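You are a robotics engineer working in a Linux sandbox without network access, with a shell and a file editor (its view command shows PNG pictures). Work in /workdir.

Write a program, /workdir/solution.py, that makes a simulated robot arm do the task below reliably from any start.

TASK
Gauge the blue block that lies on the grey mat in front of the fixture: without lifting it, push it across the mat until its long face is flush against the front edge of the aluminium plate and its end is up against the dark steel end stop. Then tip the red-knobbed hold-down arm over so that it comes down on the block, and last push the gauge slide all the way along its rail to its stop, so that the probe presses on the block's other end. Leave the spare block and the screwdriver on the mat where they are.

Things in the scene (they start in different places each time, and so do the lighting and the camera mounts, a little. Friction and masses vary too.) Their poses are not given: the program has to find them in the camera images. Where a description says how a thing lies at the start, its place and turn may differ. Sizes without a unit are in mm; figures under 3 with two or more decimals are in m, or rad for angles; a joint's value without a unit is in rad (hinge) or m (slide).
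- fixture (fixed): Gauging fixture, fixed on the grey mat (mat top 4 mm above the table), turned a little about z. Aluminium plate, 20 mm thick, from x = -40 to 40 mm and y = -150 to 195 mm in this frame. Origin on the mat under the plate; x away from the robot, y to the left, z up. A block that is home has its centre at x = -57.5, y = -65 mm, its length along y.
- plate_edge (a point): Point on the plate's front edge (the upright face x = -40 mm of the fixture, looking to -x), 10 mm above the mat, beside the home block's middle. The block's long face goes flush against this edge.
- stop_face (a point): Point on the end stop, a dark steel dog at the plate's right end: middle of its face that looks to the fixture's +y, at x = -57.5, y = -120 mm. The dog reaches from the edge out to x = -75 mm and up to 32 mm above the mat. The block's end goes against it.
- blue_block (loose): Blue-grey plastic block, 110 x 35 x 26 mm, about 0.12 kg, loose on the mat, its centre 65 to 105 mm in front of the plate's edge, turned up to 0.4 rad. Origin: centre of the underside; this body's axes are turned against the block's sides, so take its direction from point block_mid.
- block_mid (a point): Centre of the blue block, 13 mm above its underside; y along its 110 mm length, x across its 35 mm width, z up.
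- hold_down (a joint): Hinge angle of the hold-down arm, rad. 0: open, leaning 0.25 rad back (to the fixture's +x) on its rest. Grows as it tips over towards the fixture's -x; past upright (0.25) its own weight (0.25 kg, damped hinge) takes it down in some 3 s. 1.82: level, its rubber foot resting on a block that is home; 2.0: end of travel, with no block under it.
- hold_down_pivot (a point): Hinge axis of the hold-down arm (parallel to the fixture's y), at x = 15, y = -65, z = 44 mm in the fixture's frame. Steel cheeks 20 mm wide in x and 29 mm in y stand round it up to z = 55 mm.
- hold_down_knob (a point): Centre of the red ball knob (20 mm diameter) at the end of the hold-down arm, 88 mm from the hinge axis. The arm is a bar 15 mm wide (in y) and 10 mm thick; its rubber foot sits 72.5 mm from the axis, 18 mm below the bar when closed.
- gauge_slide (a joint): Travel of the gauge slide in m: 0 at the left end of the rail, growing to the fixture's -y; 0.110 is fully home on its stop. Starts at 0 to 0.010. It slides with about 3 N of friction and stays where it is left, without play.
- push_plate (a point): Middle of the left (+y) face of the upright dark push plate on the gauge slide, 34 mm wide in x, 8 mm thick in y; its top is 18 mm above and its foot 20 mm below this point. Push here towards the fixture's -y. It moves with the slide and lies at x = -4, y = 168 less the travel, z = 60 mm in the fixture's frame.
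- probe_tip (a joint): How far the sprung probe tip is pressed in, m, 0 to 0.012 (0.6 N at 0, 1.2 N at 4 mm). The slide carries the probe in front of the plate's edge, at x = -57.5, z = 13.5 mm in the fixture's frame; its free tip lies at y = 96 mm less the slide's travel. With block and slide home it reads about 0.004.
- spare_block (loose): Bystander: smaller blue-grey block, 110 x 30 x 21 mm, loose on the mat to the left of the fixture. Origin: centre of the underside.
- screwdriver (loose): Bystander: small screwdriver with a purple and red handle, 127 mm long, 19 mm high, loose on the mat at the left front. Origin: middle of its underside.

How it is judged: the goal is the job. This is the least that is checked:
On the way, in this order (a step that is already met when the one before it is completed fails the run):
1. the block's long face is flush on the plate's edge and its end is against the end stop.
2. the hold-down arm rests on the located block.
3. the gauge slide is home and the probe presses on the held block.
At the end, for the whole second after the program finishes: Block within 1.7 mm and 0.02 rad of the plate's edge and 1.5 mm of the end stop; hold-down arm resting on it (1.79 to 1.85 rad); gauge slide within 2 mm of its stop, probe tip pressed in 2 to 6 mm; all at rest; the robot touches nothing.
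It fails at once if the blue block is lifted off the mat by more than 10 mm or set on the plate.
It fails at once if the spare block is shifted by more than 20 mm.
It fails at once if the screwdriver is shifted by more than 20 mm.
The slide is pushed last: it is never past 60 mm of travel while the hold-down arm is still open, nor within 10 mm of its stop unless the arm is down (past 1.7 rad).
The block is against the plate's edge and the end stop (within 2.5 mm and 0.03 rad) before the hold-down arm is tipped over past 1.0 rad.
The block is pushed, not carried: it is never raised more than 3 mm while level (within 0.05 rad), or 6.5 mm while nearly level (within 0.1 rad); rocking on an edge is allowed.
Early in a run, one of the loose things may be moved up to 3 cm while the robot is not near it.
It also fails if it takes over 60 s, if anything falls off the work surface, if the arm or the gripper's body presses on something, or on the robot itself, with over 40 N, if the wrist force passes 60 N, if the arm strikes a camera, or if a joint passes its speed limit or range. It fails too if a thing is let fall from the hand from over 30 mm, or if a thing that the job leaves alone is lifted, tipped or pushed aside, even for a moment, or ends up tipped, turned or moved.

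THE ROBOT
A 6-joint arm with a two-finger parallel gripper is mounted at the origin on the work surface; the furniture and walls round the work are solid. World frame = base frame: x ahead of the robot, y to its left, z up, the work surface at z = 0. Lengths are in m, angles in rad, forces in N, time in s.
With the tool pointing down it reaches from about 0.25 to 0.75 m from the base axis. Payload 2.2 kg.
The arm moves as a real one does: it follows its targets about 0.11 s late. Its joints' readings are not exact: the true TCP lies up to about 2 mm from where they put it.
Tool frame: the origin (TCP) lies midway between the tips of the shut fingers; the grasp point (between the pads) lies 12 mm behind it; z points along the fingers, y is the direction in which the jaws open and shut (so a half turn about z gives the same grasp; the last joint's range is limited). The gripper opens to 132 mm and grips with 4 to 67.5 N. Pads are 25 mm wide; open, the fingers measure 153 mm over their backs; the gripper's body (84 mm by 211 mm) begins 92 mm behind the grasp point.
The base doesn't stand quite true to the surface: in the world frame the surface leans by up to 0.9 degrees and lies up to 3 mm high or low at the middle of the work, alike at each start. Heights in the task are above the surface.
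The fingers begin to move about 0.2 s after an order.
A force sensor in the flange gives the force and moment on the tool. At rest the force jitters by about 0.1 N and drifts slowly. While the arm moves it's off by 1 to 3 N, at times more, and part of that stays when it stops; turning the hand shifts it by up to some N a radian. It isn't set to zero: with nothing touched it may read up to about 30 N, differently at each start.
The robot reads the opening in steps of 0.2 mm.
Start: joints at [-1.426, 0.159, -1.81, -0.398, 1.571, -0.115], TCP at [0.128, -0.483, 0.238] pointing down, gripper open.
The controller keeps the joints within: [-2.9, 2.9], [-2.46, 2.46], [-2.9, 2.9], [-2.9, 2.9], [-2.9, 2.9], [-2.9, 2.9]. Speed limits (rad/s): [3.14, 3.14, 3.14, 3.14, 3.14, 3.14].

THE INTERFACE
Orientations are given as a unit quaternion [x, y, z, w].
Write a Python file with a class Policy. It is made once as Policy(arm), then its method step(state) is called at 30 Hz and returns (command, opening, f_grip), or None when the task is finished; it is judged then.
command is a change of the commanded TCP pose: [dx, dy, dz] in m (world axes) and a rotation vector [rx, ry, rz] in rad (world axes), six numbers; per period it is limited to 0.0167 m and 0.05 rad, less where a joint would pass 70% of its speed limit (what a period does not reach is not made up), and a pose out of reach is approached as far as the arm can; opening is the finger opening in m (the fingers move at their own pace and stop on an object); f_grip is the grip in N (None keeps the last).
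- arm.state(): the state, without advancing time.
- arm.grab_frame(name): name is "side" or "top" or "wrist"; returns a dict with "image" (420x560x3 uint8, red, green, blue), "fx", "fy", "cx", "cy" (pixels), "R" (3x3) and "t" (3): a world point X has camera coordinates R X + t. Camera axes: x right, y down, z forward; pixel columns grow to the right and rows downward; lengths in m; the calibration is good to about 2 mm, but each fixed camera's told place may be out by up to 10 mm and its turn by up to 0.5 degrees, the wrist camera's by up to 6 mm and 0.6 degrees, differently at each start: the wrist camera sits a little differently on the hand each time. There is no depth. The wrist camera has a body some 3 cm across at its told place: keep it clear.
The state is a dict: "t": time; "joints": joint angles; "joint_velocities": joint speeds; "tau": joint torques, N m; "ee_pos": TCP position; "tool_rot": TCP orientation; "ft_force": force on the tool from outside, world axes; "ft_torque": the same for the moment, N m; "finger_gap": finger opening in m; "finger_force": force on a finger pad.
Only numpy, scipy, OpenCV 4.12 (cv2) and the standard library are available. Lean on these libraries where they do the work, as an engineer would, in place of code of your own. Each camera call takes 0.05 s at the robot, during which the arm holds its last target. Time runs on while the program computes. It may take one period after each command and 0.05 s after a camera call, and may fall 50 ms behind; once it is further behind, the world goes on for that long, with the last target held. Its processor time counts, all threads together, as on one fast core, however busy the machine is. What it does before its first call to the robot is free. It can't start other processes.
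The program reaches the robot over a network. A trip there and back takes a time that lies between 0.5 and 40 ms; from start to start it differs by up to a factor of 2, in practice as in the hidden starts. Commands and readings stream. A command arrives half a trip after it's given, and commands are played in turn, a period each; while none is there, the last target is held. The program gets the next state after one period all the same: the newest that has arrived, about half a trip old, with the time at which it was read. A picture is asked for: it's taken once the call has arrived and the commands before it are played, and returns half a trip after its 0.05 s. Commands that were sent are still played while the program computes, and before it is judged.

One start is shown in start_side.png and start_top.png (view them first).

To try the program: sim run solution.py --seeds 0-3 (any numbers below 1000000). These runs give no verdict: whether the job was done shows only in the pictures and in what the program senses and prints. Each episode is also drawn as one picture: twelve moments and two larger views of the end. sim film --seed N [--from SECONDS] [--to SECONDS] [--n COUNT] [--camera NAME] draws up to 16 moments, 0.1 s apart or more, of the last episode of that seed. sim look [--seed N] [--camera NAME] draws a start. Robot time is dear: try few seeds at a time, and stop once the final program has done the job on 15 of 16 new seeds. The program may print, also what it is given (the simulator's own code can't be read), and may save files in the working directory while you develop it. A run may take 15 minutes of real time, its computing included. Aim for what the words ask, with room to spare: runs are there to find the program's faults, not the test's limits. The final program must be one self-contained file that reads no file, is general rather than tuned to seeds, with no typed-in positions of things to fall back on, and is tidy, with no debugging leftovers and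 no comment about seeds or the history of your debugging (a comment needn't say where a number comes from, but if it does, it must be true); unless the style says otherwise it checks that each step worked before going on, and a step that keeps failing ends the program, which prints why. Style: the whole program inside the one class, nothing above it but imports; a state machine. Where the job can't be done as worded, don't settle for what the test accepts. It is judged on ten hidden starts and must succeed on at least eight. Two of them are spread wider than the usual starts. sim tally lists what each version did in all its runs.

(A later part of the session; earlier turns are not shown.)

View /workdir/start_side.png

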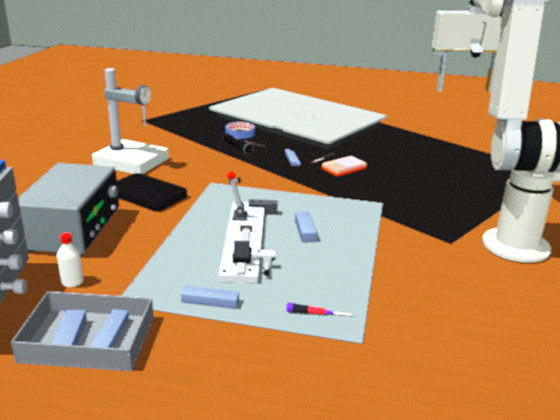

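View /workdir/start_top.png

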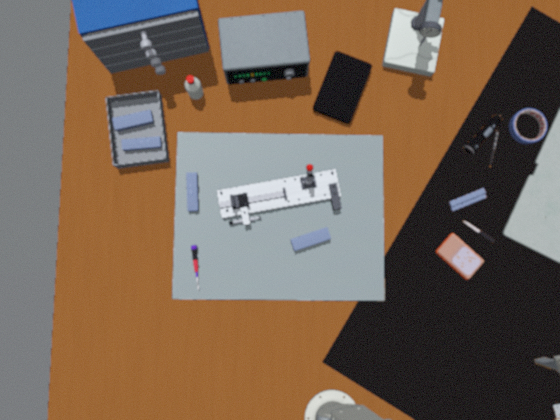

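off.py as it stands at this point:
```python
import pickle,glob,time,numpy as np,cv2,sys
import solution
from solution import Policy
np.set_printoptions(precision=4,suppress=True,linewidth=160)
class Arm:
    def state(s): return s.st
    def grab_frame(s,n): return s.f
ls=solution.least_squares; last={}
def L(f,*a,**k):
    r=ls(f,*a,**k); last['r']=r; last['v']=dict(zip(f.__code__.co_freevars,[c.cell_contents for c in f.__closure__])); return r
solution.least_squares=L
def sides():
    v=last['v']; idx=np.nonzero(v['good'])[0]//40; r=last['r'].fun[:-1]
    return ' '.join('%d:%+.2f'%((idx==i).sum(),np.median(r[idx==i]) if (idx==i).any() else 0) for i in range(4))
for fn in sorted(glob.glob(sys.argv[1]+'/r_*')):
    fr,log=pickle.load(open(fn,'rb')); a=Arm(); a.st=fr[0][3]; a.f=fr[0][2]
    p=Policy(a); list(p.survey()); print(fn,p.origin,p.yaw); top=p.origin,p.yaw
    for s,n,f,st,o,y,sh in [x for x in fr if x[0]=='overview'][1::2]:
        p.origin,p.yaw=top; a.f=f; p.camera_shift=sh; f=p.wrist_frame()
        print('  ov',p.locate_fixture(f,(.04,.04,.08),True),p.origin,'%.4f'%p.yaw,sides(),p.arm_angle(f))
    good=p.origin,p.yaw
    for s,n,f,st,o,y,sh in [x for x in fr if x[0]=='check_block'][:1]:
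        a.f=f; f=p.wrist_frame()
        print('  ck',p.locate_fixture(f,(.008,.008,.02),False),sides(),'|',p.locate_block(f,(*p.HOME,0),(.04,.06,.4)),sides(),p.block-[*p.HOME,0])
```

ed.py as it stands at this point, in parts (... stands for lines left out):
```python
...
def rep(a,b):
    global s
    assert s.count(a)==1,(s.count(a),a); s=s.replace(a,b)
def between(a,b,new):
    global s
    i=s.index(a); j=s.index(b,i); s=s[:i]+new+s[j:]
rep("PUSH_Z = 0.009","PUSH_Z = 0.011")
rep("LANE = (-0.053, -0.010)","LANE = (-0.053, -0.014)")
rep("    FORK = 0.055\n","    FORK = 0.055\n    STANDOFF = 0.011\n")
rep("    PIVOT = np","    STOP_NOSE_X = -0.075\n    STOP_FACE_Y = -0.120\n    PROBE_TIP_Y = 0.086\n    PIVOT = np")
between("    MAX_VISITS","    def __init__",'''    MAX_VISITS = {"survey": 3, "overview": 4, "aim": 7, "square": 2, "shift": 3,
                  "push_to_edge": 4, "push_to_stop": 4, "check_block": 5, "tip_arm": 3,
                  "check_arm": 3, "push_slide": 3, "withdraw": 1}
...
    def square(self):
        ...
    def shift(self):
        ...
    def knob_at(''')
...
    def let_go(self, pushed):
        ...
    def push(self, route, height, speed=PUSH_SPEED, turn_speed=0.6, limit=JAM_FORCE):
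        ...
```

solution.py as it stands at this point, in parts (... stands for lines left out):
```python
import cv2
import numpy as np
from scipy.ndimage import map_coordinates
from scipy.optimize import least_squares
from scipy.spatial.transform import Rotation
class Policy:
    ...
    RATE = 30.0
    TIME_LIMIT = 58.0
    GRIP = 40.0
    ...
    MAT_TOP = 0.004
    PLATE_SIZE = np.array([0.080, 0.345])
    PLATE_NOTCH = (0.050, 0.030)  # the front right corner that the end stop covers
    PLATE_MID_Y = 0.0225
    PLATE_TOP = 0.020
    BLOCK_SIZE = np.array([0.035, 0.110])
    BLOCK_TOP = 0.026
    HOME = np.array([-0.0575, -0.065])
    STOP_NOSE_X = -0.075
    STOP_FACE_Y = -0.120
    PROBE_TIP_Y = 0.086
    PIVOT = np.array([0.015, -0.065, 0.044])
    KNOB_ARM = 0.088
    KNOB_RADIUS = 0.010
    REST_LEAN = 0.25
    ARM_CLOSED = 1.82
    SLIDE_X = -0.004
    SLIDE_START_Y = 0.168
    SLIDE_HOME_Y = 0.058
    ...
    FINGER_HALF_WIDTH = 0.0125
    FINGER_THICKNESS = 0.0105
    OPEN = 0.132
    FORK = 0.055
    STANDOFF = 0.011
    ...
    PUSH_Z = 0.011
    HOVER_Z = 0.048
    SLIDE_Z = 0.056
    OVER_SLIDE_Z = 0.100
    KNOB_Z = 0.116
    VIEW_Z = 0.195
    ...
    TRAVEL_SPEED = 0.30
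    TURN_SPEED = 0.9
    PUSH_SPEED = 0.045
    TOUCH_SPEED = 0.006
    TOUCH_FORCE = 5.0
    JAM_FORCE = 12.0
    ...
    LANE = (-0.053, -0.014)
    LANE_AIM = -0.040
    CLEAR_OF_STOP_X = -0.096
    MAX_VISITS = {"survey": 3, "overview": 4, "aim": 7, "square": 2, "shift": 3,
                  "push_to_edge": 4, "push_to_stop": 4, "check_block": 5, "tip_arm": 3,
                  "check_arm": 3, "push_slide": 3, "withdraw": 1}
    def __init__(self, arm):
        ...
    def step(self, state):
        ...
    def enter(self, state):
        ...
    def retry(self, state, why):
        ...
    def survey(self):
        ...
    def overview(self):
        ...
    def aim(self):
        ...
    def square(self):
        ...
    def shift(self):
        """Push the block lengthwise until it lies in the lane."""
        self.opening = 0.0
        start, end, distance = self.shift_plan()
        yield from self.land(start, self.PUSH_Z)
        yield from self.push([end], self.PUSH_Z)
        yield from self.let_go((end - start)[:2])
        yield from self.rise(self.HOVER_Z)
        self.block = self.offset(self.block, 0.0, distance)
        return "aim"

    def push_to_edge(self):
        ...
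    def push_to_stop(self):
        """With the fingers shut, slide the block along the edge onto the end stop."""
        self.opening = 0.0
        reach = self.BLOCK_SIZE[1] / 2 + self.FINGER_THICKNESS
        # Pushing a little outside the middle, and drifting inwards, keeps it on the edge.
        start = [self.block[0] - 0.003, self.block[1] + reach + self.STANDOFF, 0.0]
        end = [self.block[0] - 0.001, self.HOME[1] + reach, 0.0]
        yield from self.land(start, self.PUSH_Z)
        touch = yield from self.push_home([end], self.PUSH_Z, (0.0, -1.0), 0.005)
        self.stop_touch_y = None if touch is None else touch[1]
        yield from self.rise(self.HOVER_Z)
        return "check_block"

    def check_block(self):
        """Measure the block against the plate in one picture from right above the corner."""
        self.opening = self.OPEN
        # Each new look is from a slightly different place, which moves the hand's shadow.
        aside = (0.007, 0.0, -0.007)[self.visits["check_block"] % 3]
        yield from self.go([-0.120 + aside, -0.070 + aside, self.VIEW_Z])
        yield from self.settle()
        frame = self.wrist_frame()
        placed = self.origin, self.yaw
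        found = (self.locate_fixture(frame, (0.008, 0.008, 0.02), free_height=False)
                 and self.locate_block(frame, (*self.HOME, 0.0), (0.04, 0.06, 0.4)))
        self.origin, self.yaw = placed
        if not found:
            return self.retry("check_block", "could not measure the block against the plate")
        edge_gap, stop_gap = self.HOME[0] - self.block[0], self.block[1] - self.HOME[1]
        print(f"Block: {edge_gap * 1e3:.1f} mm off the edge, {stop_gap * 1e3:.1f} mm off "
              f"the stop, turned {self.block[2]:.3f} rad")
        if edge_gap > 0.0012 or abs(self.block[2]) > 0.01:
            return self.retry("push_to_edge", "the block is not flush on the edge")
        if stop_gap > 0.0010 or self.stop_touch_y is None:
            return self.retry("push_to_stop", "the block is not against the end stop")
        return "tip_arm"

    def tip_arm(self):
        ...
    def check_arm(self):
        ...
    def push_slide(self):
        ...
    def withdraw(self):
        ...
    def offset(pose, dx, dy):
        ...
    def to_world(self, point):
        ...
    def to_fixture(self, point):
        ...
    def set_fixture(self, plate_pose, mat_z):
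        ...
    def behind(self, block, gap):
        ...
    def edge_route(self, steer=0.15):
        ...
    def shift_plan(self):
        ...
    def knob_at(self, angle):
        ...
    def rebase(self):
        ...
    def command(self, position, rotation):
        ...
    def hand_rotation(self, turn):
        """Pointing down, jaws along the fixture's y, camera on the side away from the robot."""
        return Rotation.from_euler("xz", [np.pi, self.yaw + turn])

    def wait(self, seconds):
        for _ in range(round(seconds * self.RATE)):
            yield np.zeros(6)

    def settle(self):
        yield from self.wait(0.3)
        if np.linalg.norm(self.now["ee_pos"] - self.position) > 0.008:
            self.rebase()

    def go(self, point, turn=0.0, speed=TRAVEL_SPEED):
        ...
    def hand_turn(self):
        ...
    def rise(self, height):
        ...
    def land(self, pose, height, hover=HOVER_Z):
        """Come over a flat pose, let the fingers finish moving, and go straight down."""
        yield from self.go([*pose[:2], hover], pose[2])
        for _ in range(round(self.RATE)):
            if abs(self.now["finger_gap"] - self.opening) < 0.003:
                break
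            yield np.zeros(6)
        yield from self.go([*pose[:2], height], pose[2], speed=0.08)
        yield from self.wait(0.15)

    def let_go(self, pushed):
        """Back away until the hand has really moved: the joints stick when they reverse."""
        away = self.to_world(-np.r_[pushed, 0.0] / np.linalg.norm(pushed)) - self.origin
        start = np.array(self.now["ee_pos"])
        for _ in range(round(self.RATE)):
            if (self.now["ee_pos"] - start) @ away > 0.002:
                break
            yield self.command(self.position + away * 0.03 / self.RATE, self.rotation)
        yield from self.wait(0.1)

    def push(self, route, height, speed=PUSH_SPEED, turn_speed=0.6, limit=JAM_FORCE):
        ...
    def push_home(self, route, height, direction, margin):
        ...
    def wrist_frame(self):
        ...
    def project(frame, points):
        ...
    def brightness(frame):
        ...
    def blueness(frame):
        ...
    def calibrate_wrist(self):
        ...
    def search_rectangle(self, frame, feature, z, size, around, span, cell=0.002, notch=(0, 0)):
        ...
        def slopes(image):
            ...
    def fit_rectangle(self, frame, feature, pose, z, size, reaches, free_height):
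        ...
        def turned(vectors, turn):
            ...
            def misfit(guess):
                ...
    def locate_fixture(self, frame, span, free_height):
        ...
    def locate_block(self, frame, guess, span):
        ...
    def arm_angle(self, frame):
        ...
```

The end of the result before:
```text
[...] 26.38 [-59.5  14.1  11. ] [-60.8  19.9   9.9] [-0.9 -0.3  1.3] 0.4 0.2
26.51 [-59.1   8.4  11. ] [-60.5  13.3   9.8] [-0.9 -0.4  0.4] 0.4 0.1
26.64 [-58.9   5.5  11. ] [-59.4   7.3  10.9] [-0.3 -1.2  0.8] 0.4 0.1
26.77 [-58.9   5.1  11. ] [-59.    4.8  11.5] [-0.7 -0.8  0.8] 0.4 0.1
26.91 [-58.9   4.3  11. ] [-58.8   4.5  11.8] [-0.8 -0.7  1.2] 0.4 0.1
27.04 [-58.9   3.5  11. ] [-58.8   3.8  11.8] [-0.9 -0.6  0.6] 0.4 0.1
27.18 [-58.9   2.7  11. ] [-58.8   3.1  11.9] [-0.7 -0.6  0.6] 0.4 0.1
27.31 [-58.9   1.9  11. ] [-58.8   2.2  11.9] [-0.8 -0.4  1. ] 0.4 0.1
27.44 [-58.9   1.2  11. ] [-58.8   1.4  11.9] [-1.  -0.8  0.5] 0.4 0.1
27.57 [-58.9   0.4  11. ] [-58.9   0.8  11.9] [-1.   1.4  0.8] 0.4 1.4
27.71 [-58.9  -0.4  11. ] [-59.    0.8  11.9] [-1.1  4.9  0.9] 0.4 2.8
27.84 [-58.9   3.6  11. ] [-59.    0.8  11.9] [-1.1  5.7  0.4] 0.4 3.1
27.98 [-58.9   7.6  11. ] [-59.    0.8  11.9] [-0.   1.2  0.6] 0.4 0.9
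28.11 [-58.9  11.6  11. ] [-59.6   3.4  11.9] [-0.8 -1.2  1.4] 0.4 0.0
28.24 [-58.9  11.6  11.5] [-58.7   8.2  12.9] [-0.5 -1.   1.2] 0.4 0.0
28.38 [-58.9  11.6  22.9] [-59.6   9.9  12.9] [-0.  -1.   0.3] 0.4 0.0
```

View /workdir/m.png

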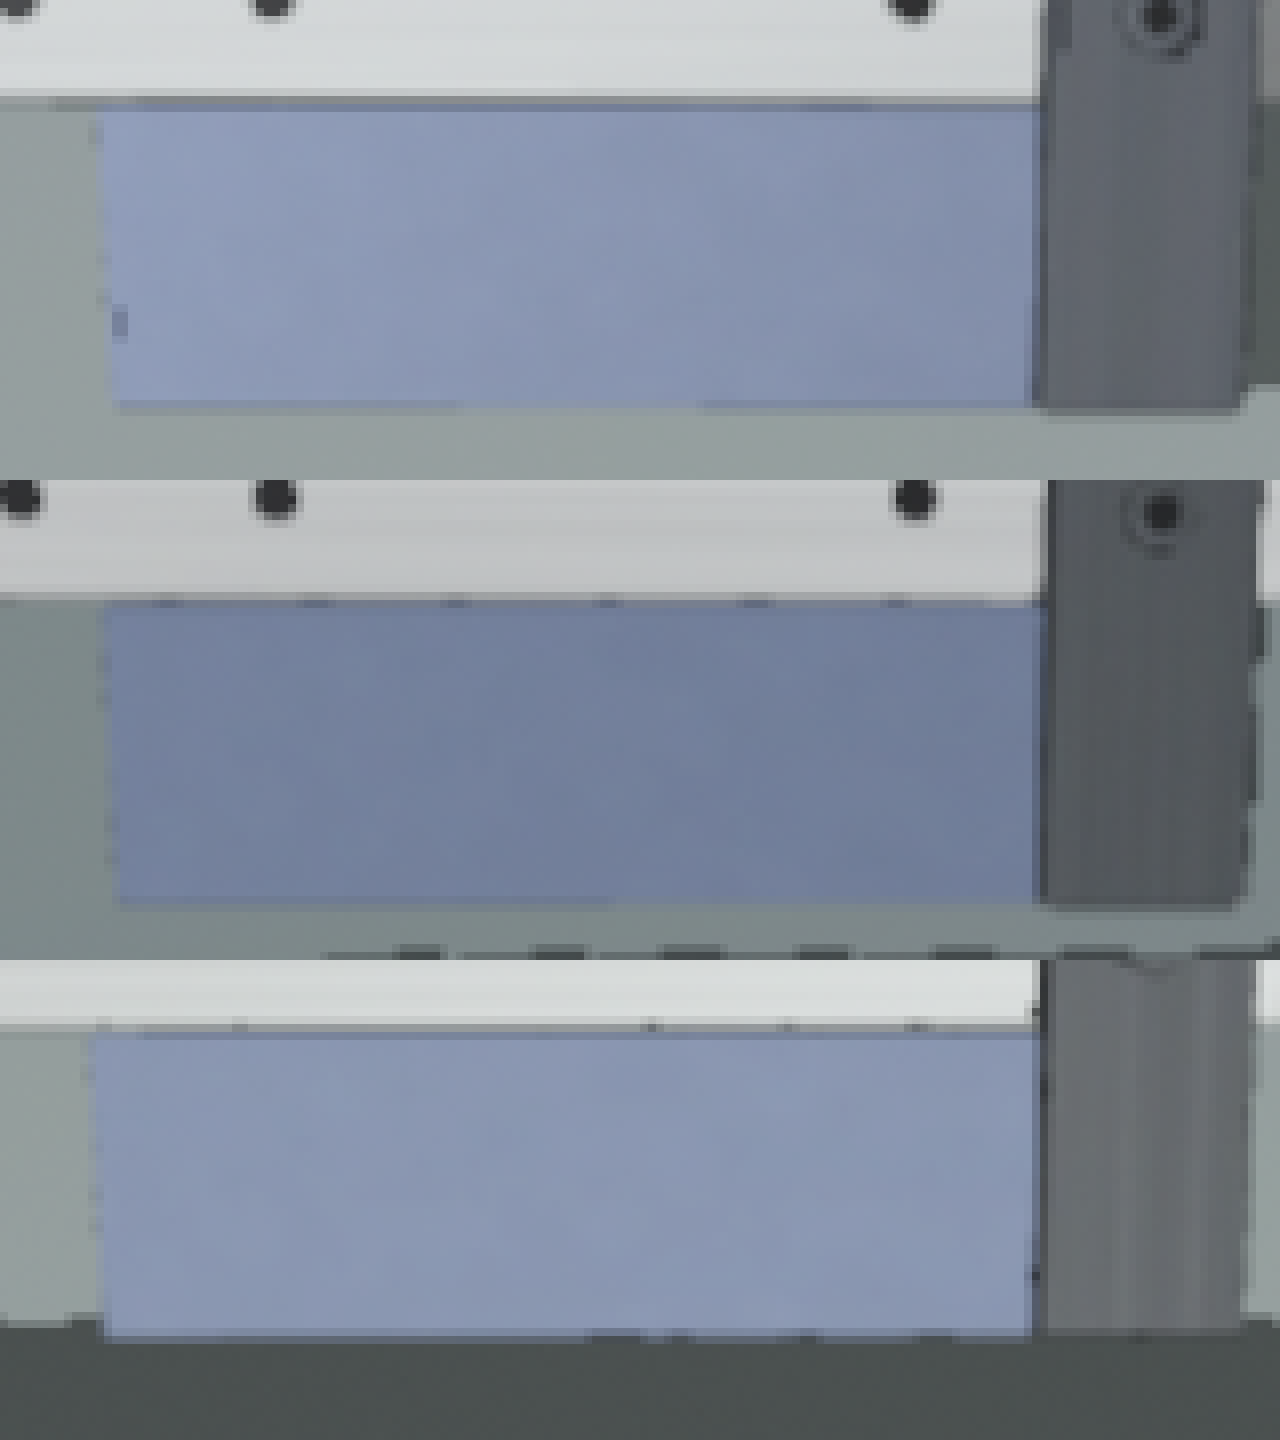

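```bash
cd /workdir; cat > ed4.py <<'E'
exec(open('ed.py').read().split('rep("PUSH_Z')[0])
between("        # Pushing a little outside","        yield from self.land(start",'''        # The finger's outer corner leads, which turns the block's far end onto the edge;
        # the finger drifts inwards, so that friction keeps the near end there too.
        start = [self.block[0] - 0.005, self.block[1] + reach + self.STANDOFF, 0.03]
        end = [self.block[0], self.HOME[1] + reach, 0.03]
''')
rep('''        touch = yield from self.push_home([end], self.PUSH_Z, (0.0, -1.0), 0.005)''','''        touch = yield from self.push_home([end], self.PUSH_Z, (0.1, -1.0), 0.005)''')
open('solution.py','w').write(s)
E
python ed4.py; rm d/r_*; cat solution.py devtail.py > dev.py; sim run dev.py --seeds 2-6 | grep -v " fit \[\|cal \|withdraw\|done F\|check_\|tip_arm\|push_slide"; python off.py d
```

```text
seed 2: ran (29.65 s, 0.55 s of it while the program computed)
  peaks (forces smoothed over 0.04 s; joint_speed as a share of its limit): {'wrist_N': 12.28, 'joint_speed': 0.39}
  printed:
    0.0 survey F None None B None
    tag 651
    0.0 overview F [0.5773 0.0522 0.004 ] -0.0852 B None
    3.0 aim F [0.5721 0.0493 0.0002] -0.0842 B [-0.1221 -0.0255 -0.3543]
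    4.5 push_to_edge F [0.5721 0.0493 0.0002] -0.0842 B [-0.1221 -0.0258 -0.3559]
         touch [-0.0894 -0.0309  0.0118] expected [-0.0875 -0.0304  0.    ] peak 10.5
    8.9 push_to_stop F [0.5721 0.0493 0.0002] -0.0842 B [-0.0584 -0.0304  0.0007]
         touch [-0.0584  0.0006  0.0119] expected [-0.0584  0.0005  0.03  ] peak 6.5
    Block: 0.8 mm off the edge, -0.2 mm off the stop, turned -0.006 rad
    Hold-down arm: 1.78 rad
         touch [-0.0038  0.0689  0.0571] expected [-0.004   0.0686  0.    ] peak 12.9
    Slide: stopped 0.3 mm from the expected place
    Done: block home, hold-down on it, slide on its stop.
seed 3: ran (30.43 s, 0.57 s of it while the program computed)
  peaks (forces smoothed over 0.04 s; joint_speed as a share of its limit): {'wrist_N': 12.39, 'joint_speed': 0.43}
  printed:
    0.0 survey F None None B None
    tag 7932
    0.0 overview F [0.5545 0.1278 0.004 ] 0.1364 B None
    3.1 aim F [0.5561 0.1379 0.0017] 0.1253 B [-0.1416 -0.0347 -0.267 ]
    4.6 push_to_edge F [0.5561 0.1379 0.0017] 0.1253 B [-0.1411 -0.0353 -0.267 ]
         touch [-0.0884 -0.0405  0.0118] expected [-0.0875 -0.04    0.    ] peak 13.0
    9.7 push_to_stop F [0.5561 0.1379 0.0017] 0.1253 B [-0.0573 -0.0408  0.0054]
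         touch [-0.0572 -0.0014  0.0118] expected [-0.0573  0.0005  0.03  ] peak 7.5
    Block: -0.2 mm off the edge, -0.9 mm off the stop, turned 0.003 rad
    Hold-down arm: 1.78 rad
         touch [-0.0039  0.0665  0.057 ] expected [-0.004   0.0666  0.    ] peak 12.9
    Slide: stopped -0.1 mm from the expected place
    Done: block home, hold-down on it, slide on its stop.
seed 4: ran (29.58 s, 0.56 s of it while the program computed)
  peaks (forces smoothed over 0.04 s; joint_speed as a share of its limit): {'wrist_N': 11.19, 'joint_speed': 0.42}
  printed:
    0.0 survey F None None B None
    tag 19717
    0.0 overview F [0.5365 0.0677 0.004 ] -0.0852 B None
    3.0 aim F [0.5476 0.0677 0.001 ] -0.0786 B [-0.121  -0.0356 -0.2561]
    4.4 push_to_edge F [0.5476 0.0677 0.001 ] -0.0786 B [-0.121  -0.0355 -0.2591]
         touch [-0.0888 -0.0393  0.0117] expected [-0.0875 -0.039   0.    ] peak 10.8
    9.0 push_to_stop F [0.5476 0.0677 0.001 ] -0.0786 B [-0.0578 -0.0389  0.0017]
         touch [-0.0577 -0.001   0.0119] expected [-0.0578  0.0005  0.03  ] peak 6.5
    Block: 0.3 mm off the edge, -0.3 mm off the stop, turned -0.001 rad
    Hold-down arm: 1.78 rad
         touch [-0.0039  0.0666  0.0569] expected [-0.004  0.067  0.   ] peak 8.6
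    Slide: stopped -0.4 mm from the expected place
    Done: block home, hold-down on it, slide on its stop.
seed 5: ran (30.16 s, 0.52 s of it while the program computed)
  peaks (forces smoothed over 0.04 s; joint_speed as a share of its limit): {'wrist_N': 10.97, 'joint_speed': 0.37}
  printed:
    0.0 survey F None None B None
    tag 3887
    0.0 overview F [0.64   0.0365 0.004 ] 0.0 B None
    3.0 aim F [0.6442 0.038  0.001 ] -0.0001 B [-0.1438 -0.0348 -0.3653]
    4.5 push_to_edge F [0.6442 0.038  0.001 ] -0.0001 B [-0.1437 -0.0349 -0.3654]
         touch [-0.0895 -0.0405  0.0118] expected [-0.0875 -0.04    0.    ] peak 12.3
    9.5 push_to_stop F [0.6442 0.038  0.001 ] -0.0001 B [-0.0582 -0.0403 -0.0009]
         touch [-0.0581  0.0006  0.0119] expected [-0.0582  0.0005  0.03  ] peak 7.5
    Block: 0.0 mm off the edge, -0.3 mm off the stop, turned 0.001 rad
    Hold-down arm: 1.79 rad
         touch [-0.0038  0.0686  0.057 ] expected [-0.004   0.0686  0.    ] peak 12.1
    Slide: stopped -0.0 mm from the expected place
    Done: block home, hold-down on it, slide on its stop.
seed 6: ran (29.77 s, 0.44 s of it while the program computed)
  peaks (forces smoothed over 0.04 s; joint_speed as a share of its limit): {'wrist_N': 11.76, 'joint_speed': 0.39}
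  printed:
    0.0 survey F None None B None
    tag 8825
    0.0 overview F [0.617  0.1108 0.004 ] 0.0341 B None
    3.1 aim F [0.6185 0.1153 0.0008] 0.0419 B [-0.1061 -0.0287 -0.1348]
    4.5 push_to_edge F [0.6185 0.1153 0.0008] 0.0419 B [-0.1057 -0.029  -0.1329]
         touch [-0.0885 -0.0303  0.0118] expected [-0.0875 -0.0298  0.    ] peak 12.8
    8.7 push_to_stop F [0.6185 0.1153 0.0008] 0.0419 B [-0.0577 -0.0297  0.0028]
         touch [-0.0576 -0.0009  0.0119] expected [-0.0577  0.0005  0.03  ] peak 5.9
    Block: 0.6 mm off the edge, -0.4 mm off the stop, turned 0.000 rad
    Hold-down arm: 1.78 rad
         touch [-0.004   0.0668  0.0569] expected [-0.004   0.0671  0.    ] peak 9.7
    Slide: stopped -0.3 mm from the expected place
    Done: block home, hold-down on it, slide on its stop.
seed 2 drawn, picture: /workdir/pics/film_25_2.png
seed 3 drawn, picture: /workdir/pics/film_25_3.png
seed 4 drawn, picture: /workdir/pics/film_25_4.png
seed 5 drawn, picture: /workdir/pics/film_25_5.png
seed 6 drawn, picture: /workdir/pics/film_25_6.png
5 run
d/r_19717.pkl [0.5365 0.0677 0.004 ] -0.08522727272727282
  ov True [0.5476 0.0677 0.001 ] -0.0786 37:-0.30 36:-0.59 32:+0.08 19:+0.08 0.0
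  ck True 35:-0.36 36:-0.33 0:+0.00 20:-0.02 | True 40:-0.02 40:-0.02 40:+0.27 40:+0.64 [-0.0003 -0.0003 -0.0005]
d/r_3887.pkl [0.64   0.0365 0.004 ] 0.0
  ov True [0.6442 0.038  0.001 ] -0.0001 35:-0.53 35:-0.28 18:+0.11 20:+0.06 0.0
  ck True 36:-0.28 35:-0.80 0:+0.00 19:-0.04 | True 40:-0.17 40:-0.05 40:+0.24 40:+0.65 [-0.     -0.0003  0.0008]
d/r_651.pkl [0.5773 0.0522 0.004 ] -0.08522727272727282
  ov True [0.5721 0.0493 0.0002] -0.0842 35:-0.83 36:-0.23 31:+0.04 24:+0.06 0.0
  ck True 32:-0.56 33:-0.73 0:+0.00 33:-0.05 | True 40:+0.14 40:+0.15 40:+0.83 40:+0.31 [-0.0008 -0.0002 -0.0058]
d/r_7932.pkl [0.5545 0.1278 0.004 ] 0.13636363636363624
  ov True [0.5561 0.1379 0.0017] 0.1253 38:-0.34 37:-0.62 19:+0.09 19:+0.13 0.0
  ck True 35:-0.20 35:-0.86 0:+0.00 19:-0.02 | True 40:+0.20 40:+0.25 40:+0.28 40:+0.58 [ 0.0002 -0.0009  0.0034]
d/r_8825.pkl [0.617  0.1108 0.004 ] 0.03409090909090906
  ov True [0.6185 0.1153 0.0008] 0.0419 37:-0.35 37:-0.56 19:+0.09 20:+0.09 0.0
  ck True 35:-0.49 35:-0.23 0:+0.00 20:-0.01 | True 40:+0.25 40:+0.25 40:+0.25 40:+0.65 [-0.0006 -0.0004  0.0004]
```

```bash
cd /workdir; cat > ed5.py <<'E'
exec(open('ed.py').read().split('rep("PUSH_Z')[0])
rep('''        # Each new look is from a slightly different place, which moves the hand's shadow.
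''','''        # Each new look is from a slightly different place, which moves the hand's shadow;
        # the small turn keeps the edges from running along pixel rows.
''')
rep("-0.070 + aside, self.VIEW_Z])","-0.075 + aside, self.VIEW_Z], turn=0.06)")
rep('''        self.opening = 0.0
        contact = self.KNOB''','''        self.opening = 0.0
        yield from self.await_fingers()
        contact = self.KNOB''')
between("        for _ in range(round(self.RATE)):\n            if abs(self.now[\"finger_gap\"]","        yield from self.go([*pose[:2], height]","        yield from self.await_fingers()\n")
rep("    def settle(self):",'''    def await_fingers(self):
        for _ in range(round(self.RATE)):
            if abs(self.now["finger_gap"] - self.opening) < 0.003:
                break
            yield np.zeros(6)

    def settle(self):''')
open('solution.py','w').write(s)
E
python ed5.py; cat solution.py; awk 'length>100' solution.py
```

```text
import cv2
import numpy as np
from scipy.ndimage import map_coordinates
from scipy.optimize import least_squares
from scipy.spatial.transform import Rotation


class Policy:
    """Push the block home, tip the hold-down onto it, run the gauge slide to its stop.

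    A state machine: each state is a generator that yields one motion command per
    period and returns the name of the next state. Unless marked as world, places
    are in the fixture's frame, and a flat pose is (x, y, turn).
    """

    RATE = 30.0
    TIME_LIMIT = 58.0
    GRIP = 40.0

    # Fixture and block
    MAT_TOP = 0.004
    PLATE_SIZE = np.array([0.080, 0.345])
    PLATE_NOTCH = (0.050, 0.030)  # the front right corner that the end stop covers
    PLATE_MID_Y = 0.0225
    PLATE_TOP = 0.020
    BLOCK_SIZE = np.array([0.035, 0.110])
    BLOCK_TOP = 0.026
    HOME = np.array([-0.0575, -0.065])
    STOP_NOSE_X = -0.075
    STOP_FACE_Y = -0.120
    PROBE_TIP_Y = 0.086
    PIVOT = np.array([0.015, -0.065, 0.044])
    KNOB_ARM = 0.088
    KNOB_RADIUS = 0.010
    REST_LEAN = 0.25
    ARM_CLOSED = 1.82
    SLIDE_X = -0.004
    SLIDE_START_Y = 0.168
    SLIDE_HOME_Y = 0.058

    # Hand
    FINGER_HALF_WIDTH = 0.0125
    FINGER_THICKNESS = 0.0105
    OPEN = 0.132
    FORK = 0.055
    STANDOFF = 0.011

    # Heights of the fingertips above the mat
    PUSH_Z = 0.011
    HOVER_Z = 0.048
    SLIDE_Z = 0.056
    OVER_SLIDE_Z = 0.100
    KNOB_Z = 0.116
    VIEW_Z = 0.195

    # Speeds and forces
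    TRAVEL_SPEED = 0.30
    TURN_SPEED = 0.9
    PUSH_SPEED = 0.045
    TOUCH_SPEED = 0.006
    TOUCH_FORCE = 5.0
    JAM_FORCE = 12.0

    # The block passes the end stop and leaves room for a finger before the probe
    # if it comes up to the edge with its centre in this lane.
    LANE = (-0.053, -0.014)
    LANE_AIM = -0.040
    CLEAR_OF_STOP_X = -0.096

    MAX_VISITS = {"survey": 3, "overview": 4, "aim": 7, "square": 2, "shift": 3,
                  "push_to_edge": 4, "push_to_stop": 4, "check_block": 5, "tip_arm": 3,
                  "check_arm": 3, "push_slide": 3, "withdraw": 1}

    def __init__(self, arm):
        self.arm = arm
        self.now = arm.state()
        self.rebase()
        self.opening = self.OPEN
        self.origin = None               # world place of the fixture's frame
        self.yaw = None                  # its turn about z
        self.block = None                # flat pose of the block
        self.camera_shift = np.zeros(3)  # correction of wrist camera coordinates
        self.stop_touch_y = None         # TCP y with the block pressed on the end stop
        self.trouble = ""
        self.visits = dict.fromkeys(self.MAX_VISITS, 0)
        self.enter("survey")

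    # ------------------------------------------------------------ state machine

    def step(self, state):
        self.now = state
        if state["t"] > self.TIME_LIMIT and self.state != "done":
            print(f"Stopped: out of time in '{self.state}'. {self.trouble}")
            self.state = "done"
        while self.state != "done":
            try:
                return next(self.action), self.opening, self.GRIP
            except StopIteration as finished:
                self.enter(finished.value)
        return None

    def enter(self, state):
        if state != "done":
            self.visits[state] += 1
            if self.visits[state] > self.MAX_VISITS[state]:
                print(f"Stopped: '{state}' keeps failing. {self.trouble}")
                state = "done"
            else:
                self.action = getattr(self, state)()
        self.state = state

    def retry(self, state, why):
        self.trouble = f"Last trouble: {why}."
        print(f"{self.now['t']:.1f} s: {why}")
        return state

    # ------------------------------------------------------------------- states

    def survey(self):
        """Find the plate roughly with the top camera."""
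        frame = self.arm.grab_frame("top")
        pose, score = self.search_rectangle(
            frame, self.brightness(frame), self.MAT_TOP + self.PLATE_TOP, self.PLATE_SIZE,
            around=(0.55, 0.05, 0.0), span=(0.25, 0.40, 0.75), cell=0.003,
            notch=self.PLATE_NOTCH)
        if score < 0.3:
            yield from self.wait(0.3)
            return self.retry("survey", "the top camera does not show the plate")
        self.set_fixture(pose, self.MAT_TOP)
        return "overview"

    def overview(self):
        """Calibrate the wrist camera, then find fixture and block from above."""
        self.opening = self.OPEN
        yield from self.go([-0.100 + 0.010 * self.visits["overview"], 0.0, self.VIEW_Z])
        yield from self.settle()
        if not self.calibrate_wrist():
            return self.retry("overview", "the finger pads are not where they should be")
        frame = self.wrist_frame()
        if not self.locate_fixture(frame, (0.04, 0.04, 0.08), free_height=True):
            return self.retry("overview", "the wrist camera does not show the plate")
        if not self.arm_angle(frame) < self.REST_LEAN:
            return self.retry("overview", "the knob is not where the plate's pose puts it")
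        if not self.locate_block(frame, (-0.120, -0.035, 0.0), (0.08, 0.10, 0.8)):
            return self.retry("overview", "the block is not in front of the fixture")
        return "aim"

    def aim(self):
        """Look closely at the block from behind it, and choose the next push."""
        self.opening = self.FORK
        seen = self.block
        spot = self.behind(seen, 0.012)
        yield from self.go([*spot[:2], self.HOVER_Z], spot[2])
        yield from self.settle()
        if not self.locate_block(self.wrist_frame(), seen, (0.045, 0.07, 0.4)):
            yield from self.rise(self.VIEW_Z)
            return self.retry("overview", "lost sight of the block")
        arrival_y = self.edge_route()[-1][1]
        past_stop = self.block[0] > self.CLEAR_OF_STOP_X + 0.010 and abs(self.block[2]) < 0.1
        if arrival_y <= self.LANE[1] and (past_stop or arrival_y >= self.LANE[0]):
            return "push_to_edge"
        if self.shift_plan() is not None:
            return "shift"
        return self.retry("square", "there is no room for a finger at the block's end")

    def square(self):
        """Turn the block parallel to the edge, which swings its leading end clear."""
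        yield from self.land(self.behind(self.block, self.STANDOFF), self.PUSH_Z)
        squared = self.block * (1, 1, 0)
        yield from self.push([self.behind(self.block, 0.0), self.behind(squared, 0.0)],
                             self.PUSH_Z, speed=0.02, turn_speed=0.3)
        yield from self.let_go((1.0, 0.0))
        yield from self.rise(self.HOVER_Z)
        self.block = squared
        return "aim"

    def shift(self):
        """Push the block lengthwise until it lies in the lane."""
        self.opening = 0.0
        start, end, distance = self.shift_plan()
        yield from self.land(start, self.PUSH_Z)
        yield from self.push([end], self.PUSH_Z)
        yield from self.let_go((end - start)[:2])
        yield from self.rise(self.HOVER_Z)
        self.block = self.offset(self.block, 0.0, distance)
        return "aim"

    def push_to_edge(self):
        """With the fingers spread as a fork, square the block and press it on the edge."""
        self.opening = self.FORK
        route = [self.behind(pose, 0.0) for pose in (self.block, *self.edge_route())]
        yield from self.land(self.behind(self.block, self.STANDOFF), self.PUSH_Z)
        touch = yield from self.push_home(route, self.PUSH_Z, (1.0, 0.0), 0.005)
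        yield from self.rise(self.HOVER_Z)
        yield from self.settle()
        arrival = (self.HOME[0], route[-1][1], 0.0)
        if not self.locate_block(self.wrist_frame(), arrival, (0.05, 0.03, 0.4)):
            yield from self.rise(self.VIEW_Z)
            return self.retry("overview", "lost sight of the block")
        if touch is None or abs(touch[0] - route[-1][0]) > 0.008 or abs(self.block[2]) > 0.05:
            return self.retry("aim", "the block did not reach the plate's edge")
        if self.block[1] > self.LANE[1] + 0.008:
            return self.retry("aim", "the block came up too near the probe")
        return "push_to_stop"

    def push_to_stop(self):
        """With the fingers shut, slide the block along the edge onto the end stop."""
        self.opening = 0.0
        reach = self.BLOCK_SIZE[1] / 2 + self.FINGER_THICKNESS
        # The finger's outer corner leads, which turns the block's far end onto the edge;
        # the finger drifts inwards, so that friction keeps the near end there too.
        start = [self.block[0] - 0.005, self.block[1] + reach + self.STANDOFF, 0.03]
        end = [self.block[0], self.HOME[1] + reach, 0.03]
        yield from self.land(start, self.PUSH_Z)
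        touch = yield from self.push_home([end], self.PUSH_Z, (0.1, -1.0), 0.005)
        self.stop_touch_y = None if touch is None else touch[1]
        yield from self.rise(self.HOVER_Z)
        return "check_block"

    def check_block(self):
        """Measure the block against the plate in one picture from right above the corner."""
        self.opening = self.OPEN
        # Each new look is from a slightly different place, which moves the hand's shadow;
        # the small turn keeps the edges from running along pixel rows.
        aside = (0.007, 0.0, -0.007)[self.visits["check_block"] % 3]
        yield from self.go([-0.120 + aside, -0.075 + aside, self.VIEW_Z], turn=0.06)
        yield from self.settle()
        frame = self.wrist_frame()
        placed = self.origin, self.yaw
        found = (self.locate_fixture(frame, (0.008, 0.008, 0.02), free_height=False)
                 and self.locate_block(frame, (*self.HOME, 0.0), (0.04, 0.06, 0.4)))
        self.origin, self.yaw = placed
        if not found:
            return self.retry("check_block", "could not measure the block against the plate")
        edge_gap, stop_gap = self.HOME[0] - self.block[0], self.block[1] - self.HOME[1]
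        print(f"Block: {edge_gap * 1e3:.1f} mm off the edge, {stop_gap * 1e3:.1f} mm off "
              f"the stop, turned {self.block[2]:.3f} rad")
        if edge_gap > 0.0012 or abs(self.block[2]) > 0.01:
            return self.retry("push_to_edge", "the block is not flush on the edge")
        if stop_gap > 0.0010 or self.stop_touch_y is None:
            return self.retry("push_to_stop", "the block is not against the end stop")
        return "tip_arm"

    def tip_arm(self):
        """Come round behind the knob and draw it well past upright."""
        self.opening = 0.0
        yield from self.await_fingers()
        contact = self.KNOB_RADIUS + self.FINGER_HALF_WIDTH
        start_x = self.knob_at(0.0)[0] + contact + self.STANDOFF
        end_x = self.knob_at(0.75)[0] + contact
        knob_y, beside_y = self.PIVOT[1], self.PIVOT[1] + 0.050
        yield from self.go([start_x, beside_y, self.KNOB_Z])
        yield from self.go([start_x, knob_y, self.KNOB_Z], speed=0.15)
        yield from self.push([[end_x, knob_y, 0.0]], self.KNOB_Z, speed=0.055)
        yield from self.go([end_x + 0.010, knob_y, self.KNOB_Z + 0.010])
        return "check_arm"

    def check_arm(self):
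        """Watch the knob from aslant until the arm has come to rest on the block."""
        yield from self.go([-0.060, 0.070, self.KNOB_Z])
        yield from self.settle()
        angles = []
        for _ in range(16):
            angles.append(self.arm_angle(self.wrist_frame()))
            if len(angles) > 1 and abs(angles[-1] - angles[-2]) < 0.01:
                break
            yield from self.wait(0.25)
        angle = angles[-1]
        print(f"Hold-down arm: {angle:.2f} rad")
        if abs(angle - self.ARM_CLOSED) < 0.12:
            return "push_slide"
        if angle > 1.0:
            return self.retry("check_arm", "the hold-down arm is not resting on the block")
        return self.retry("tip_arm", "the hold-down arm did not come down")

    def push_slide(self):
        """Push the slide to its stop, whose place follows from the touch on the end stop."""
        block_end_y = self.HOME[1] + self.BLOCK_SIZE[1] / 2
        reach = self.stop_touch_y - block_end_y
        start = [self.SLIDE_X, self.SLIDE_START_Y + reach + self.STANDOFF, 0.0]
        end = [self.SLIDE_X, self.SLIDE_HOME_Y + reach, 0.0]
        yield from self.land(start, self.SLIDE_Z, self.OVER_SLIDE_Z)
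        touch = yield from self.push_home([end], self.SLIDE_Z, (0.0, -1.0), 0.004)
        yield from self.rise(self.OVER_SLIDE_Z)
        if touch is None or abs(touch[1] - end[1]) > 0.002:
            return self.retry("push_slide", "the slide did not come up against its stop")
        print(f"Slide: stopped {(touch[1] - end[1]) * 1e3:.1f} mm from the expected place")
        return "withdraw"

    def withdraw(self):
        yield from self.rise(self.VIEW_Z)
        yield from self.settle()
        print("Done: block home, hold-down on it, slide on its stop.")
        return "done"

    # ----------------------------------------------------------------- geometry

    @staticmethod
    def offset(pose, dx, dy):
        """A flat pose moved along its own axes."""
        x, y, turn = pose
        c, s = np.cos(turn), np.sin(turn)
        return np.array([x + c * dx - s * dy, y + s * dx + c * dy, turn])

    def to_world(self, point):
        return self.origin + Rotation.from_euler("z", self.yaw).apply(point)

    def to_fixture(self, point):
        return Rotation.from_euler("z", -self.yaw).apply(point - self.origin)

    def set_fixture(self, plate_pose, mat_z):
        x, y, self.yaw = self.offset(plate_pose, 0.0, -self.PLATE_MID_Y)
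        self.origin = np.array([x, y, mat_z])

    def behind(self, block, gap):
        """Flat pose of the hand with the fingers this far behind the block's long face."""
        return self.offset(block, -self.BLOCK_SIZE[0] / 2 - self.FINGER_HALF_WIDTH - gap, 0.0)

    def edge_route(self, steer=0.15):
        """Block poses up to the edge: turn square, veer towards the lane, go straight in."""
        x, y, turn = self.block
        room = max(self.CLEAR_OF_STOP_X - x, 0.0)
        run = min(0.060 * abs(turn), room)
        x, y = x + run, y + run * np.tan(turn / 2)
        route = [(x, y, 0.0)]
        if room > run:
            veer = steer * (room - run)
            y += np.clip(self.LANE_AIM - y, -veer, veer)
            route.append((self.CLEAR_OF_STOP_X, y, 0.0))
        return route + [(self.HOME[0], y, 0.0)]

    def shift_plan(self):
        """Hand's start and end and the block's travel; None if no finger fits at its end."""
        distance = (self.LANE_AIM - self.edge_route(steer=0.0)[-1][1]) / np.cos(self.block[2])
        sense = np.sign(distance)
        contact = -sense * (self.BLOCK_SIZE[1] / 2 + self.FINGER_THICKNESS)
        for aside in (0.0, -0.004, -0.008):
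            start = self.offset(self.block, aside, contact - sense * self.STANDOFF)
            x, y, _ = np.transpose([self.offset(start, self.FINGER_HALF_WIDTH, dy)
                                    for dy in (-self.FINGER_THICKNESS, self.FINGER_THICKNESS)])
            limit = -self.PLATE_SIZE[0] / 2
            if y.min() < self.STOP_FACE_Y + 0.006 or y.max() > self.PROBE_TIP_Y - 0.006:
                limit = self.STOP_NOSE_X if sense > 0 else self.HOME[0] - 0.006
            if x.max() < limit - 0.006:
                return start, self.offset(self.block, aside, contact + distance), distance
        return None

    def knob_at(self, angle):
        lean = np.asarray(angle) - self.REST_LEAN
        direction = np.stack([-np.sin(lean), np.zeros_like(lean), np.cos(lean)], axis=-1)
        return self.PIVOT + self.KNOB_ARM * direction

    # ------------------------------------------------------------------- motion

    def rebase(self):
        """Take the pose of the resting, free hand as the commanded one."""
        self.position = np.array(self.now["ee_pos"])
        self.rotation = Rotation.from_quat(self.now["tool_rot"])

    def command(self, position, rotation):
        change = np.r_[position - self.position, (rotation * self.rotation.inv()).as_rotvec()]
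        self.position, self.rotation = position, rotation
        return change

    def hand_rotation(self, turn):
        """Pointing down, jaws along the fixture's y, camera on the side away from the robot."""
        return Rotation.from_euler("xz", [np.pi, self.yaw + turn])

    def wait(self, seconds):
        for _ in range(round(seconds * self.RATE)):
            yield np.zeros(6)

    def await_fingers(self):
        for _ in range(round(self.RATE)):
            if abs(self.now["finger_gap"] - self.opening) < 0.003:
                break
            yield np.zeros(6)

    def settle(self):
        yield from self.wait(0.3)
        if np.linalg.norm(self.now["ee_pos"] - self.position) > 0.008:
            self.rebase()

    def go(self, point, turn=0.0, speed=TRAVEL_SPEED):
        """Move in a straight line, easing in and out; speed is the mean."""
        start, start_rotation = self.position, self.rotation
        way = self.to_world(point) - start
        swing = (self.hand_rotation(turn) * start_rotation.inv()).as_rotvec()
        length = np.linalg.norm(way)
        seconds = max(length / speed, np.sqrt(length * 5.0),
                      np.linalg.norm(swing) / self.TURN_SPEED)
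        count = int(seconds * self.RATE) + 1
        for share in (1 - np.cos(np.pi * np.arange(1, count + 1) / count)) / 2:
            yield self.command(start + share * way,
                               Rotation.from_rotvec(share * swing) * start_rotation)

    def hand_turn(self):
        return (self.rotation * self.hand_rotation(0.0).inv()).as_rotvec()[2]

    def rise(self, height):
        yield from self.go([*self.to_fixture(self.position)[:2], height], self.hand_turn())

    def land(self, pose, height, hover=HOVER_Z):
        """Come over a flat pose, let the fingers finish moving, and go straight down."""
        yield from self.go([*pose[:2], hover], pose[2])
        yield from self.await_fingers()
        yield from self.go([*pose[:2], height], pose[2], speed=0.08)
        yield from self.wait(0.15)

    def let_go(self, pushed):
        """Back away until the hand has really moved: the joints stick when they reverse."""
        away = self.to_world(-np.r_[pushed, 0.0] / np.linalg.norm(pushed)) - self.origin
        start = np.array(self.now["ee_pos"])
        for _ in range(round(self.RATE)):
            if (self.now["ee_pos"] - start) @ away > 0.002:
                break
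            yield self.command(self.position + away * 0.03 / self.RATE, self.rotation)
        yield from self.wait(0.1)

    def push(self, route, height, speed=PUSH_SPEED, turn_speed=0.6, limit=JAM_FORCE):
        """Follow flat poses at a steady speed; True if a force against the move ended it."""
        rest = np.array(self.now["ft_force"])
        for goal in route:
            start = np.r_[self.to_fixture(self.position)[:2], self.hand_turn()]
            way = np.asarray(goal) - start
            length = np.linalg.norm(way[:2])
            ahead = self.to_world(np.r_[way[:2], 0.0] / (length + 1e-9)) - self.origin
            count = int(max(length / speed, abs(way[2]) / turn_speed) * self.RATE) + 1
            for x, y, turn in np.linspace(start, start + way, count + 1)[1:]:
                if (rest - self.now["ft_force"]) @ ahead > limit:
                    return True
                yield self.command(self.to_world([x, y, height]), self.hand_rotation(turn))
        return False

    def push_home(self, route, height, direction, margin):
        """Push along the route, creep the last bit until it resists, and let go.

        Returns the TCP's place at the touch, or None if it jammed or met nothing.
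        """
        ahead = np.r_[direction, 0.0]
        end = np.asarray(route[-1])
        near = end - margin * ahead
        early = [pose for pose in route[:-1] if (near - pose) @ ahead > 0]
        if (near - self.to_fixture(self.position)) @ ahead > 0:
            early.append(near)
        touch = None
        if not (yield from self.push(early, height)):
            yield from self.wait(0.15)
            if (yield from self.push([end + 0.012 * ahead], height,
                                     speed=self.TOUCH_SPEED, limit=self.TOUCH_FORCE)):
                touch = self.to_fixture(self.now["ee_pos"])
        yield from self.let_go(direction)
        return touch

    # ------------------------------------------------------------------- vision

    def wrist_frame(self):
        frame = dict(self.arm.grab_frame("wrist"))
        frame["t"] = frame["t"] + self.camera_shift
        return frame

    @staticmethod
    def project(frame, points):
        seen = points @ frame["R"].T + frame["t"]
        return seen[..., :2] / seen[..., 2:] * (frame["fx"], frame["fy"]) + (frame["cx"], frame["cy"])

    @staticmethod
    def brightness(frame):
        """Log brightness, scaled so that the plate stands about 1 above the mat."""
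        return np.log(frame["image"][..., 0].astype(np.float32) + 8.0) / 0.3

    @staticmethod
    def blueness(frame):
        """Blue against green, which shadows leave alone; the block stands about 1 out."""
        image = frame["image"].astype(np.float32) + 8.0
        return np.log(image[..., 2] / image[..., 1]) / 0.15

    def calibrate_wrist(self):
        """Find the wrist camera's misplacement from the tips of the open, yellow pads."""
        frame = self.arm.grab_frame("wrist")
        image = frame["image"].astype(np.float32) / 255
        hue, saturation, _ = cv2.split(cv2.cvtColor(image, cv2.COLOR_RGB2HSV))
        coloured = (saturation > 0.35) & (hue > 15) & (hue < 70)
        hand = Rotation.from_quat(self.now["tool_rot"])
        corners, pixels = [], []
        for side in (-1, 1):
            tip = [self.FINGER_HALF_WIDTH, side * self.now["finger_gap"] / 2, 0.0]
            corners.append(self.now["ee_pos"] + hand.apply(tip))
            u, v = self.project(frame, corners[-1] + hand.apply([-tip[0], 0, -0.025])).astype(int)
            near = np.s_[v - 8:v + 8, u - 8:u + 8]
            if not coloured[near].any():
                return False
            pad_hue = np.median(hue[near][coloured[near]])
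            _, labels = cv2.connectedComponents(np.uint8(coloured & (abs(hue - pad_hue) < 5)))
            pad = np.bincount(labels[near].ravel(), minlength=2)[1:].argmax() + 1
            rows, columns = np.nonzero(labels == pad)
            if len(rows) == 0:
                return False
            top = rows.min()
            inner = (side * columns[rows < top + 8]).min() * side
            pixels.append((inner - side * 0.5, top - 0.5))
        fit = least_squares(lambda shift: (self.project(
            {**frame, "t": frame["t"] + shift}, np.array(corners)) - pixels).ravel(), np.zeros(3))
        self.camera_shift = fit.x
        return np.abs(fit.x).max() < 0.012 and np.abs(fit.fun).max() < 3.0

    def search_rectangle(self, frame, feature, z, size, around, span, cell=0.002, notch=(0, 0)):
        """Best world pose of a level rectangle whose feature value exceeds its surroundings'.

        The score is near 1 if the whole outline shows.
        """
        def slopes(image):
            return np.dstack([cv2.Sobel(image, cv2.CV_32F, 0, 1),
                              cv2.Sobel(image, cv2.CV_32F, 1, 0)]) / 4

        face = np.ones(np.round(size / cell).astype(int), np.float32)
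        face[:round(notch[0] / cell), :round(notch[1] / cell)] = 0
        template = slopes(np.pad(face, 2))
        template /= np.abs(template).sum()
        shape = np.array(template.shape[:2]) + 2 * np.ceil(np.array(span[:2]) / cell).astype(int)
        K = np.array([[frame["fx"], 0, frame["cx"]], [0, frame["fy"], frame["cy"]], [0, 0, 1]])
        feature = cv2.GaussianBlur(feature, (0, 0), 0.7)
        best_pose, best_score = None, -np.inf
        count = int(span[2] * size[1] / (2 * cell)) + 1
        for turn in around[2] + np.linspace(-span[2], span[2], 2 * count + 1):
            corner = self.offset((*around[:2], turn), *(-(shape - 1) / 2 * cell))
            c, s = cell * np.cos(turn), cell * np.sin(turn)
            plane = frame["R"] @ np.array([[-s, c, corner[0]], [c, s, corner[1]], [0, 0, z]])
            plane[:, 2] += frame["t"]
            flat = cv2.warpPerspective(feature, K @ plane, tuple(shape[::-1]),
                                       flags=cv2.INTER_LINEAR | cv2.WARP_INVERSE_MAP,
                                       borderMode=cv2.BORDER_REPLICATE)
            scores = cv2.matchTemplate(np.tanh(2 * slopes(flat)), template, cv2.TM_CCORR)
            _, score, _, at = cv2.minMaxLoc(scores)
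            if score > best_score:
                middle = np.array(at[::-1]) + (np.array(template.shape[:2]) - 1) / 2
                best_pose, best_score = self.offset(corner, *(middle * cell)), score
        return best_pose, best_score

    def fit_rectangle(self, frame, feature, pose, z, size, reaches, free_height):
        """Refine a rectangle on sub-pixel edge points, sought within each reach in turn.

        Returns its world pose, its height and the share of its outline that agrees.
        """
        along = np.linspace(-0.45, 0.45, 40)
        normals = np.repeat([(1, 0), (-1, 0), (0, 1), (0, -1)], len(along), axis=0)
        outline = (normals / 2 + np.abs(normals[:, ::-1]) * np.tile(along, 4)[:, None]) * size
        eye = -frame["R"].T @ frame["t"]
        pitch = 0.00025

        def turned(vectors, turn):
            return vectors @ np.array([[np.cos(turn), np.sin(turn)], [-np.sin(turn), np.cos(turn)]])

        for reach in reaches:
            steps = np.arange(-reach, reach + pitch / 2, pitch)
            points, outwards = pose[:2] + turned(outline, pose[2]), turned(normals, pose[2])
            scan = points[:, None] + steps[:, None] * outwards[:, None]
            pixels = self.project(frame, np.dstack([scan, np.full(scan.shape[:2], z)]))
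            profile = map_coordinates(feature, [pixels[..., 1], pixels[..., 0]], order=1,
                                      cval=np.nan)
            # The edge is where the profile first falls half way from its inner level.
            inner, outer = profile[:, :4].mean(axis=1), profile[:, -8:].mean(axis=1)
            level = inner - np.minimum(inner - outer, 1.2) / 2
            below = (profile < level[:, None]).argmax(axis=1)
            rows = np.arange(len(points))
            # Where an upright face is in view, the top's outline is not the silhouette.
            silhouette = ((eye[:2] - points) * outwards).sum(axis=1) < 0.04 * (eye[2] - z)
            good = silhouette & (inner - outer > 0.25) & (below > 0)
            if good[:2 * len(along)].sum() < 10 or good[2 * len(along):].sum() < 6:
                return pose, z, 0.0
            before, after = profile[rows, below - 1][good], profile[rows, below][good]
            shift = steps[below[good]] - (level[good] - after) / (before - after) * pitch
            rays = np.c_[points[good] + shift[:, None] * outwards[good],
                         np.full(good.sum(), z)] - eye

            def misfit(guess):
                height = guess[3] if free_height else z
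                hits = eye[:2] + rays[:, :2] * (height - eye[2]) / rays[:, 2:]
                local = turned(hits - guess[:2], -guess[2])
                return np.r_[((local - outline[good]) * normals[good]).sum(axis=1),
                             0.1 * (guess[3] - z)] * 1e3

            fit = least_squares(misfit, [*pose, z], loss="cauchy", f_scale=0.4, x_scale=1e-3)
            pose, z = fit.x[:3], fit.x[3]
        return pose, z, (np.abs(fit.fun[:-1]) < 0.8).sum() / silhouette.sum()

    def locate_fixture(self, frame, span, free_height):
        feature = self.brightness(frame)
        z = self.origin[2] + self.PLATE_TOP
        around = (*self.to_world([0.0, self.PLATE_MID_Y, 0.0])[:2], self.yaw)
        pose, _ = self.search_rectangle(frame, feature, z, self.PLATE_SIZE, around, span,
                                        notch=self.PLATE_NOTCH)
        pose, z, share = self.fit_rectangle(frame, feature, pose, z, self.PLATE_SIZE,
                                            (0.004, 0.004), free_height)
        if share < 0.3 or abs(z - self.PLATE_TOP - self.MAT_TOP) > 0.012:
            return False
        self.set_fixture(pose, z - self.PLATE_TOP)
        return True

    def locate_block(self, frame, guess, span):
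        feature = self.blueness(frame)
        z = self.origin[2] + self.BLOCK_TOP
        around = (*self.to_world([*guess[:2], 0.0])[:2], self.yaw + guess[2])
        pose, _ = self.search_rectangle(frame, feature, z, self.BLOCK_SIZE, around, span)
        pose, _, share = self.fit_rectangle(frame, feature, pose, z, self.BLOCK_SIZE,
                                            (0.014, 0.004, 0.004), free_height=False)
        if share < 0.3:
            return False
        self.block = np.r_[self.to_fixture(np.r_[pose[:2], z])[:2], pose[2] - self.yaw]
        return True

    def arm_angle(self, frame):
        """Hinge angle that puts the knob on the red blob; NaN if none is on its arc."""
        red, green, blue = np.moveaxis(frame["image"].astype(np.float32) + 4.0, 2, 0)
        mask = ((red > 2.0 * green) & (green < 1.5 * blue)).astype(np.uint8)
        _, _, stats, centres = cv2.connectedComponentsWithStats(mask)
        centres = centres[1:][stats[1:, cv2.CC_STAT_AREA] > 100]
        if len(centres) == 0:
            return np.nan
        angles = np.arange(0.0, 2.1, 0.004)
        arc = self.project(frame, self.to_world(self.knob_at(angles)))
        miss = np.linalg.norm(arc[:, None] - centres, axis=2).min(axis=1)
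        return angles[miss.argmin()] if miss.min() < 12 else np.nan
        return seen[..., :2] / seen[..., 2:] * (frame["fx"], frame["fy"]) + (frame["cx"], frame["cy"])
```

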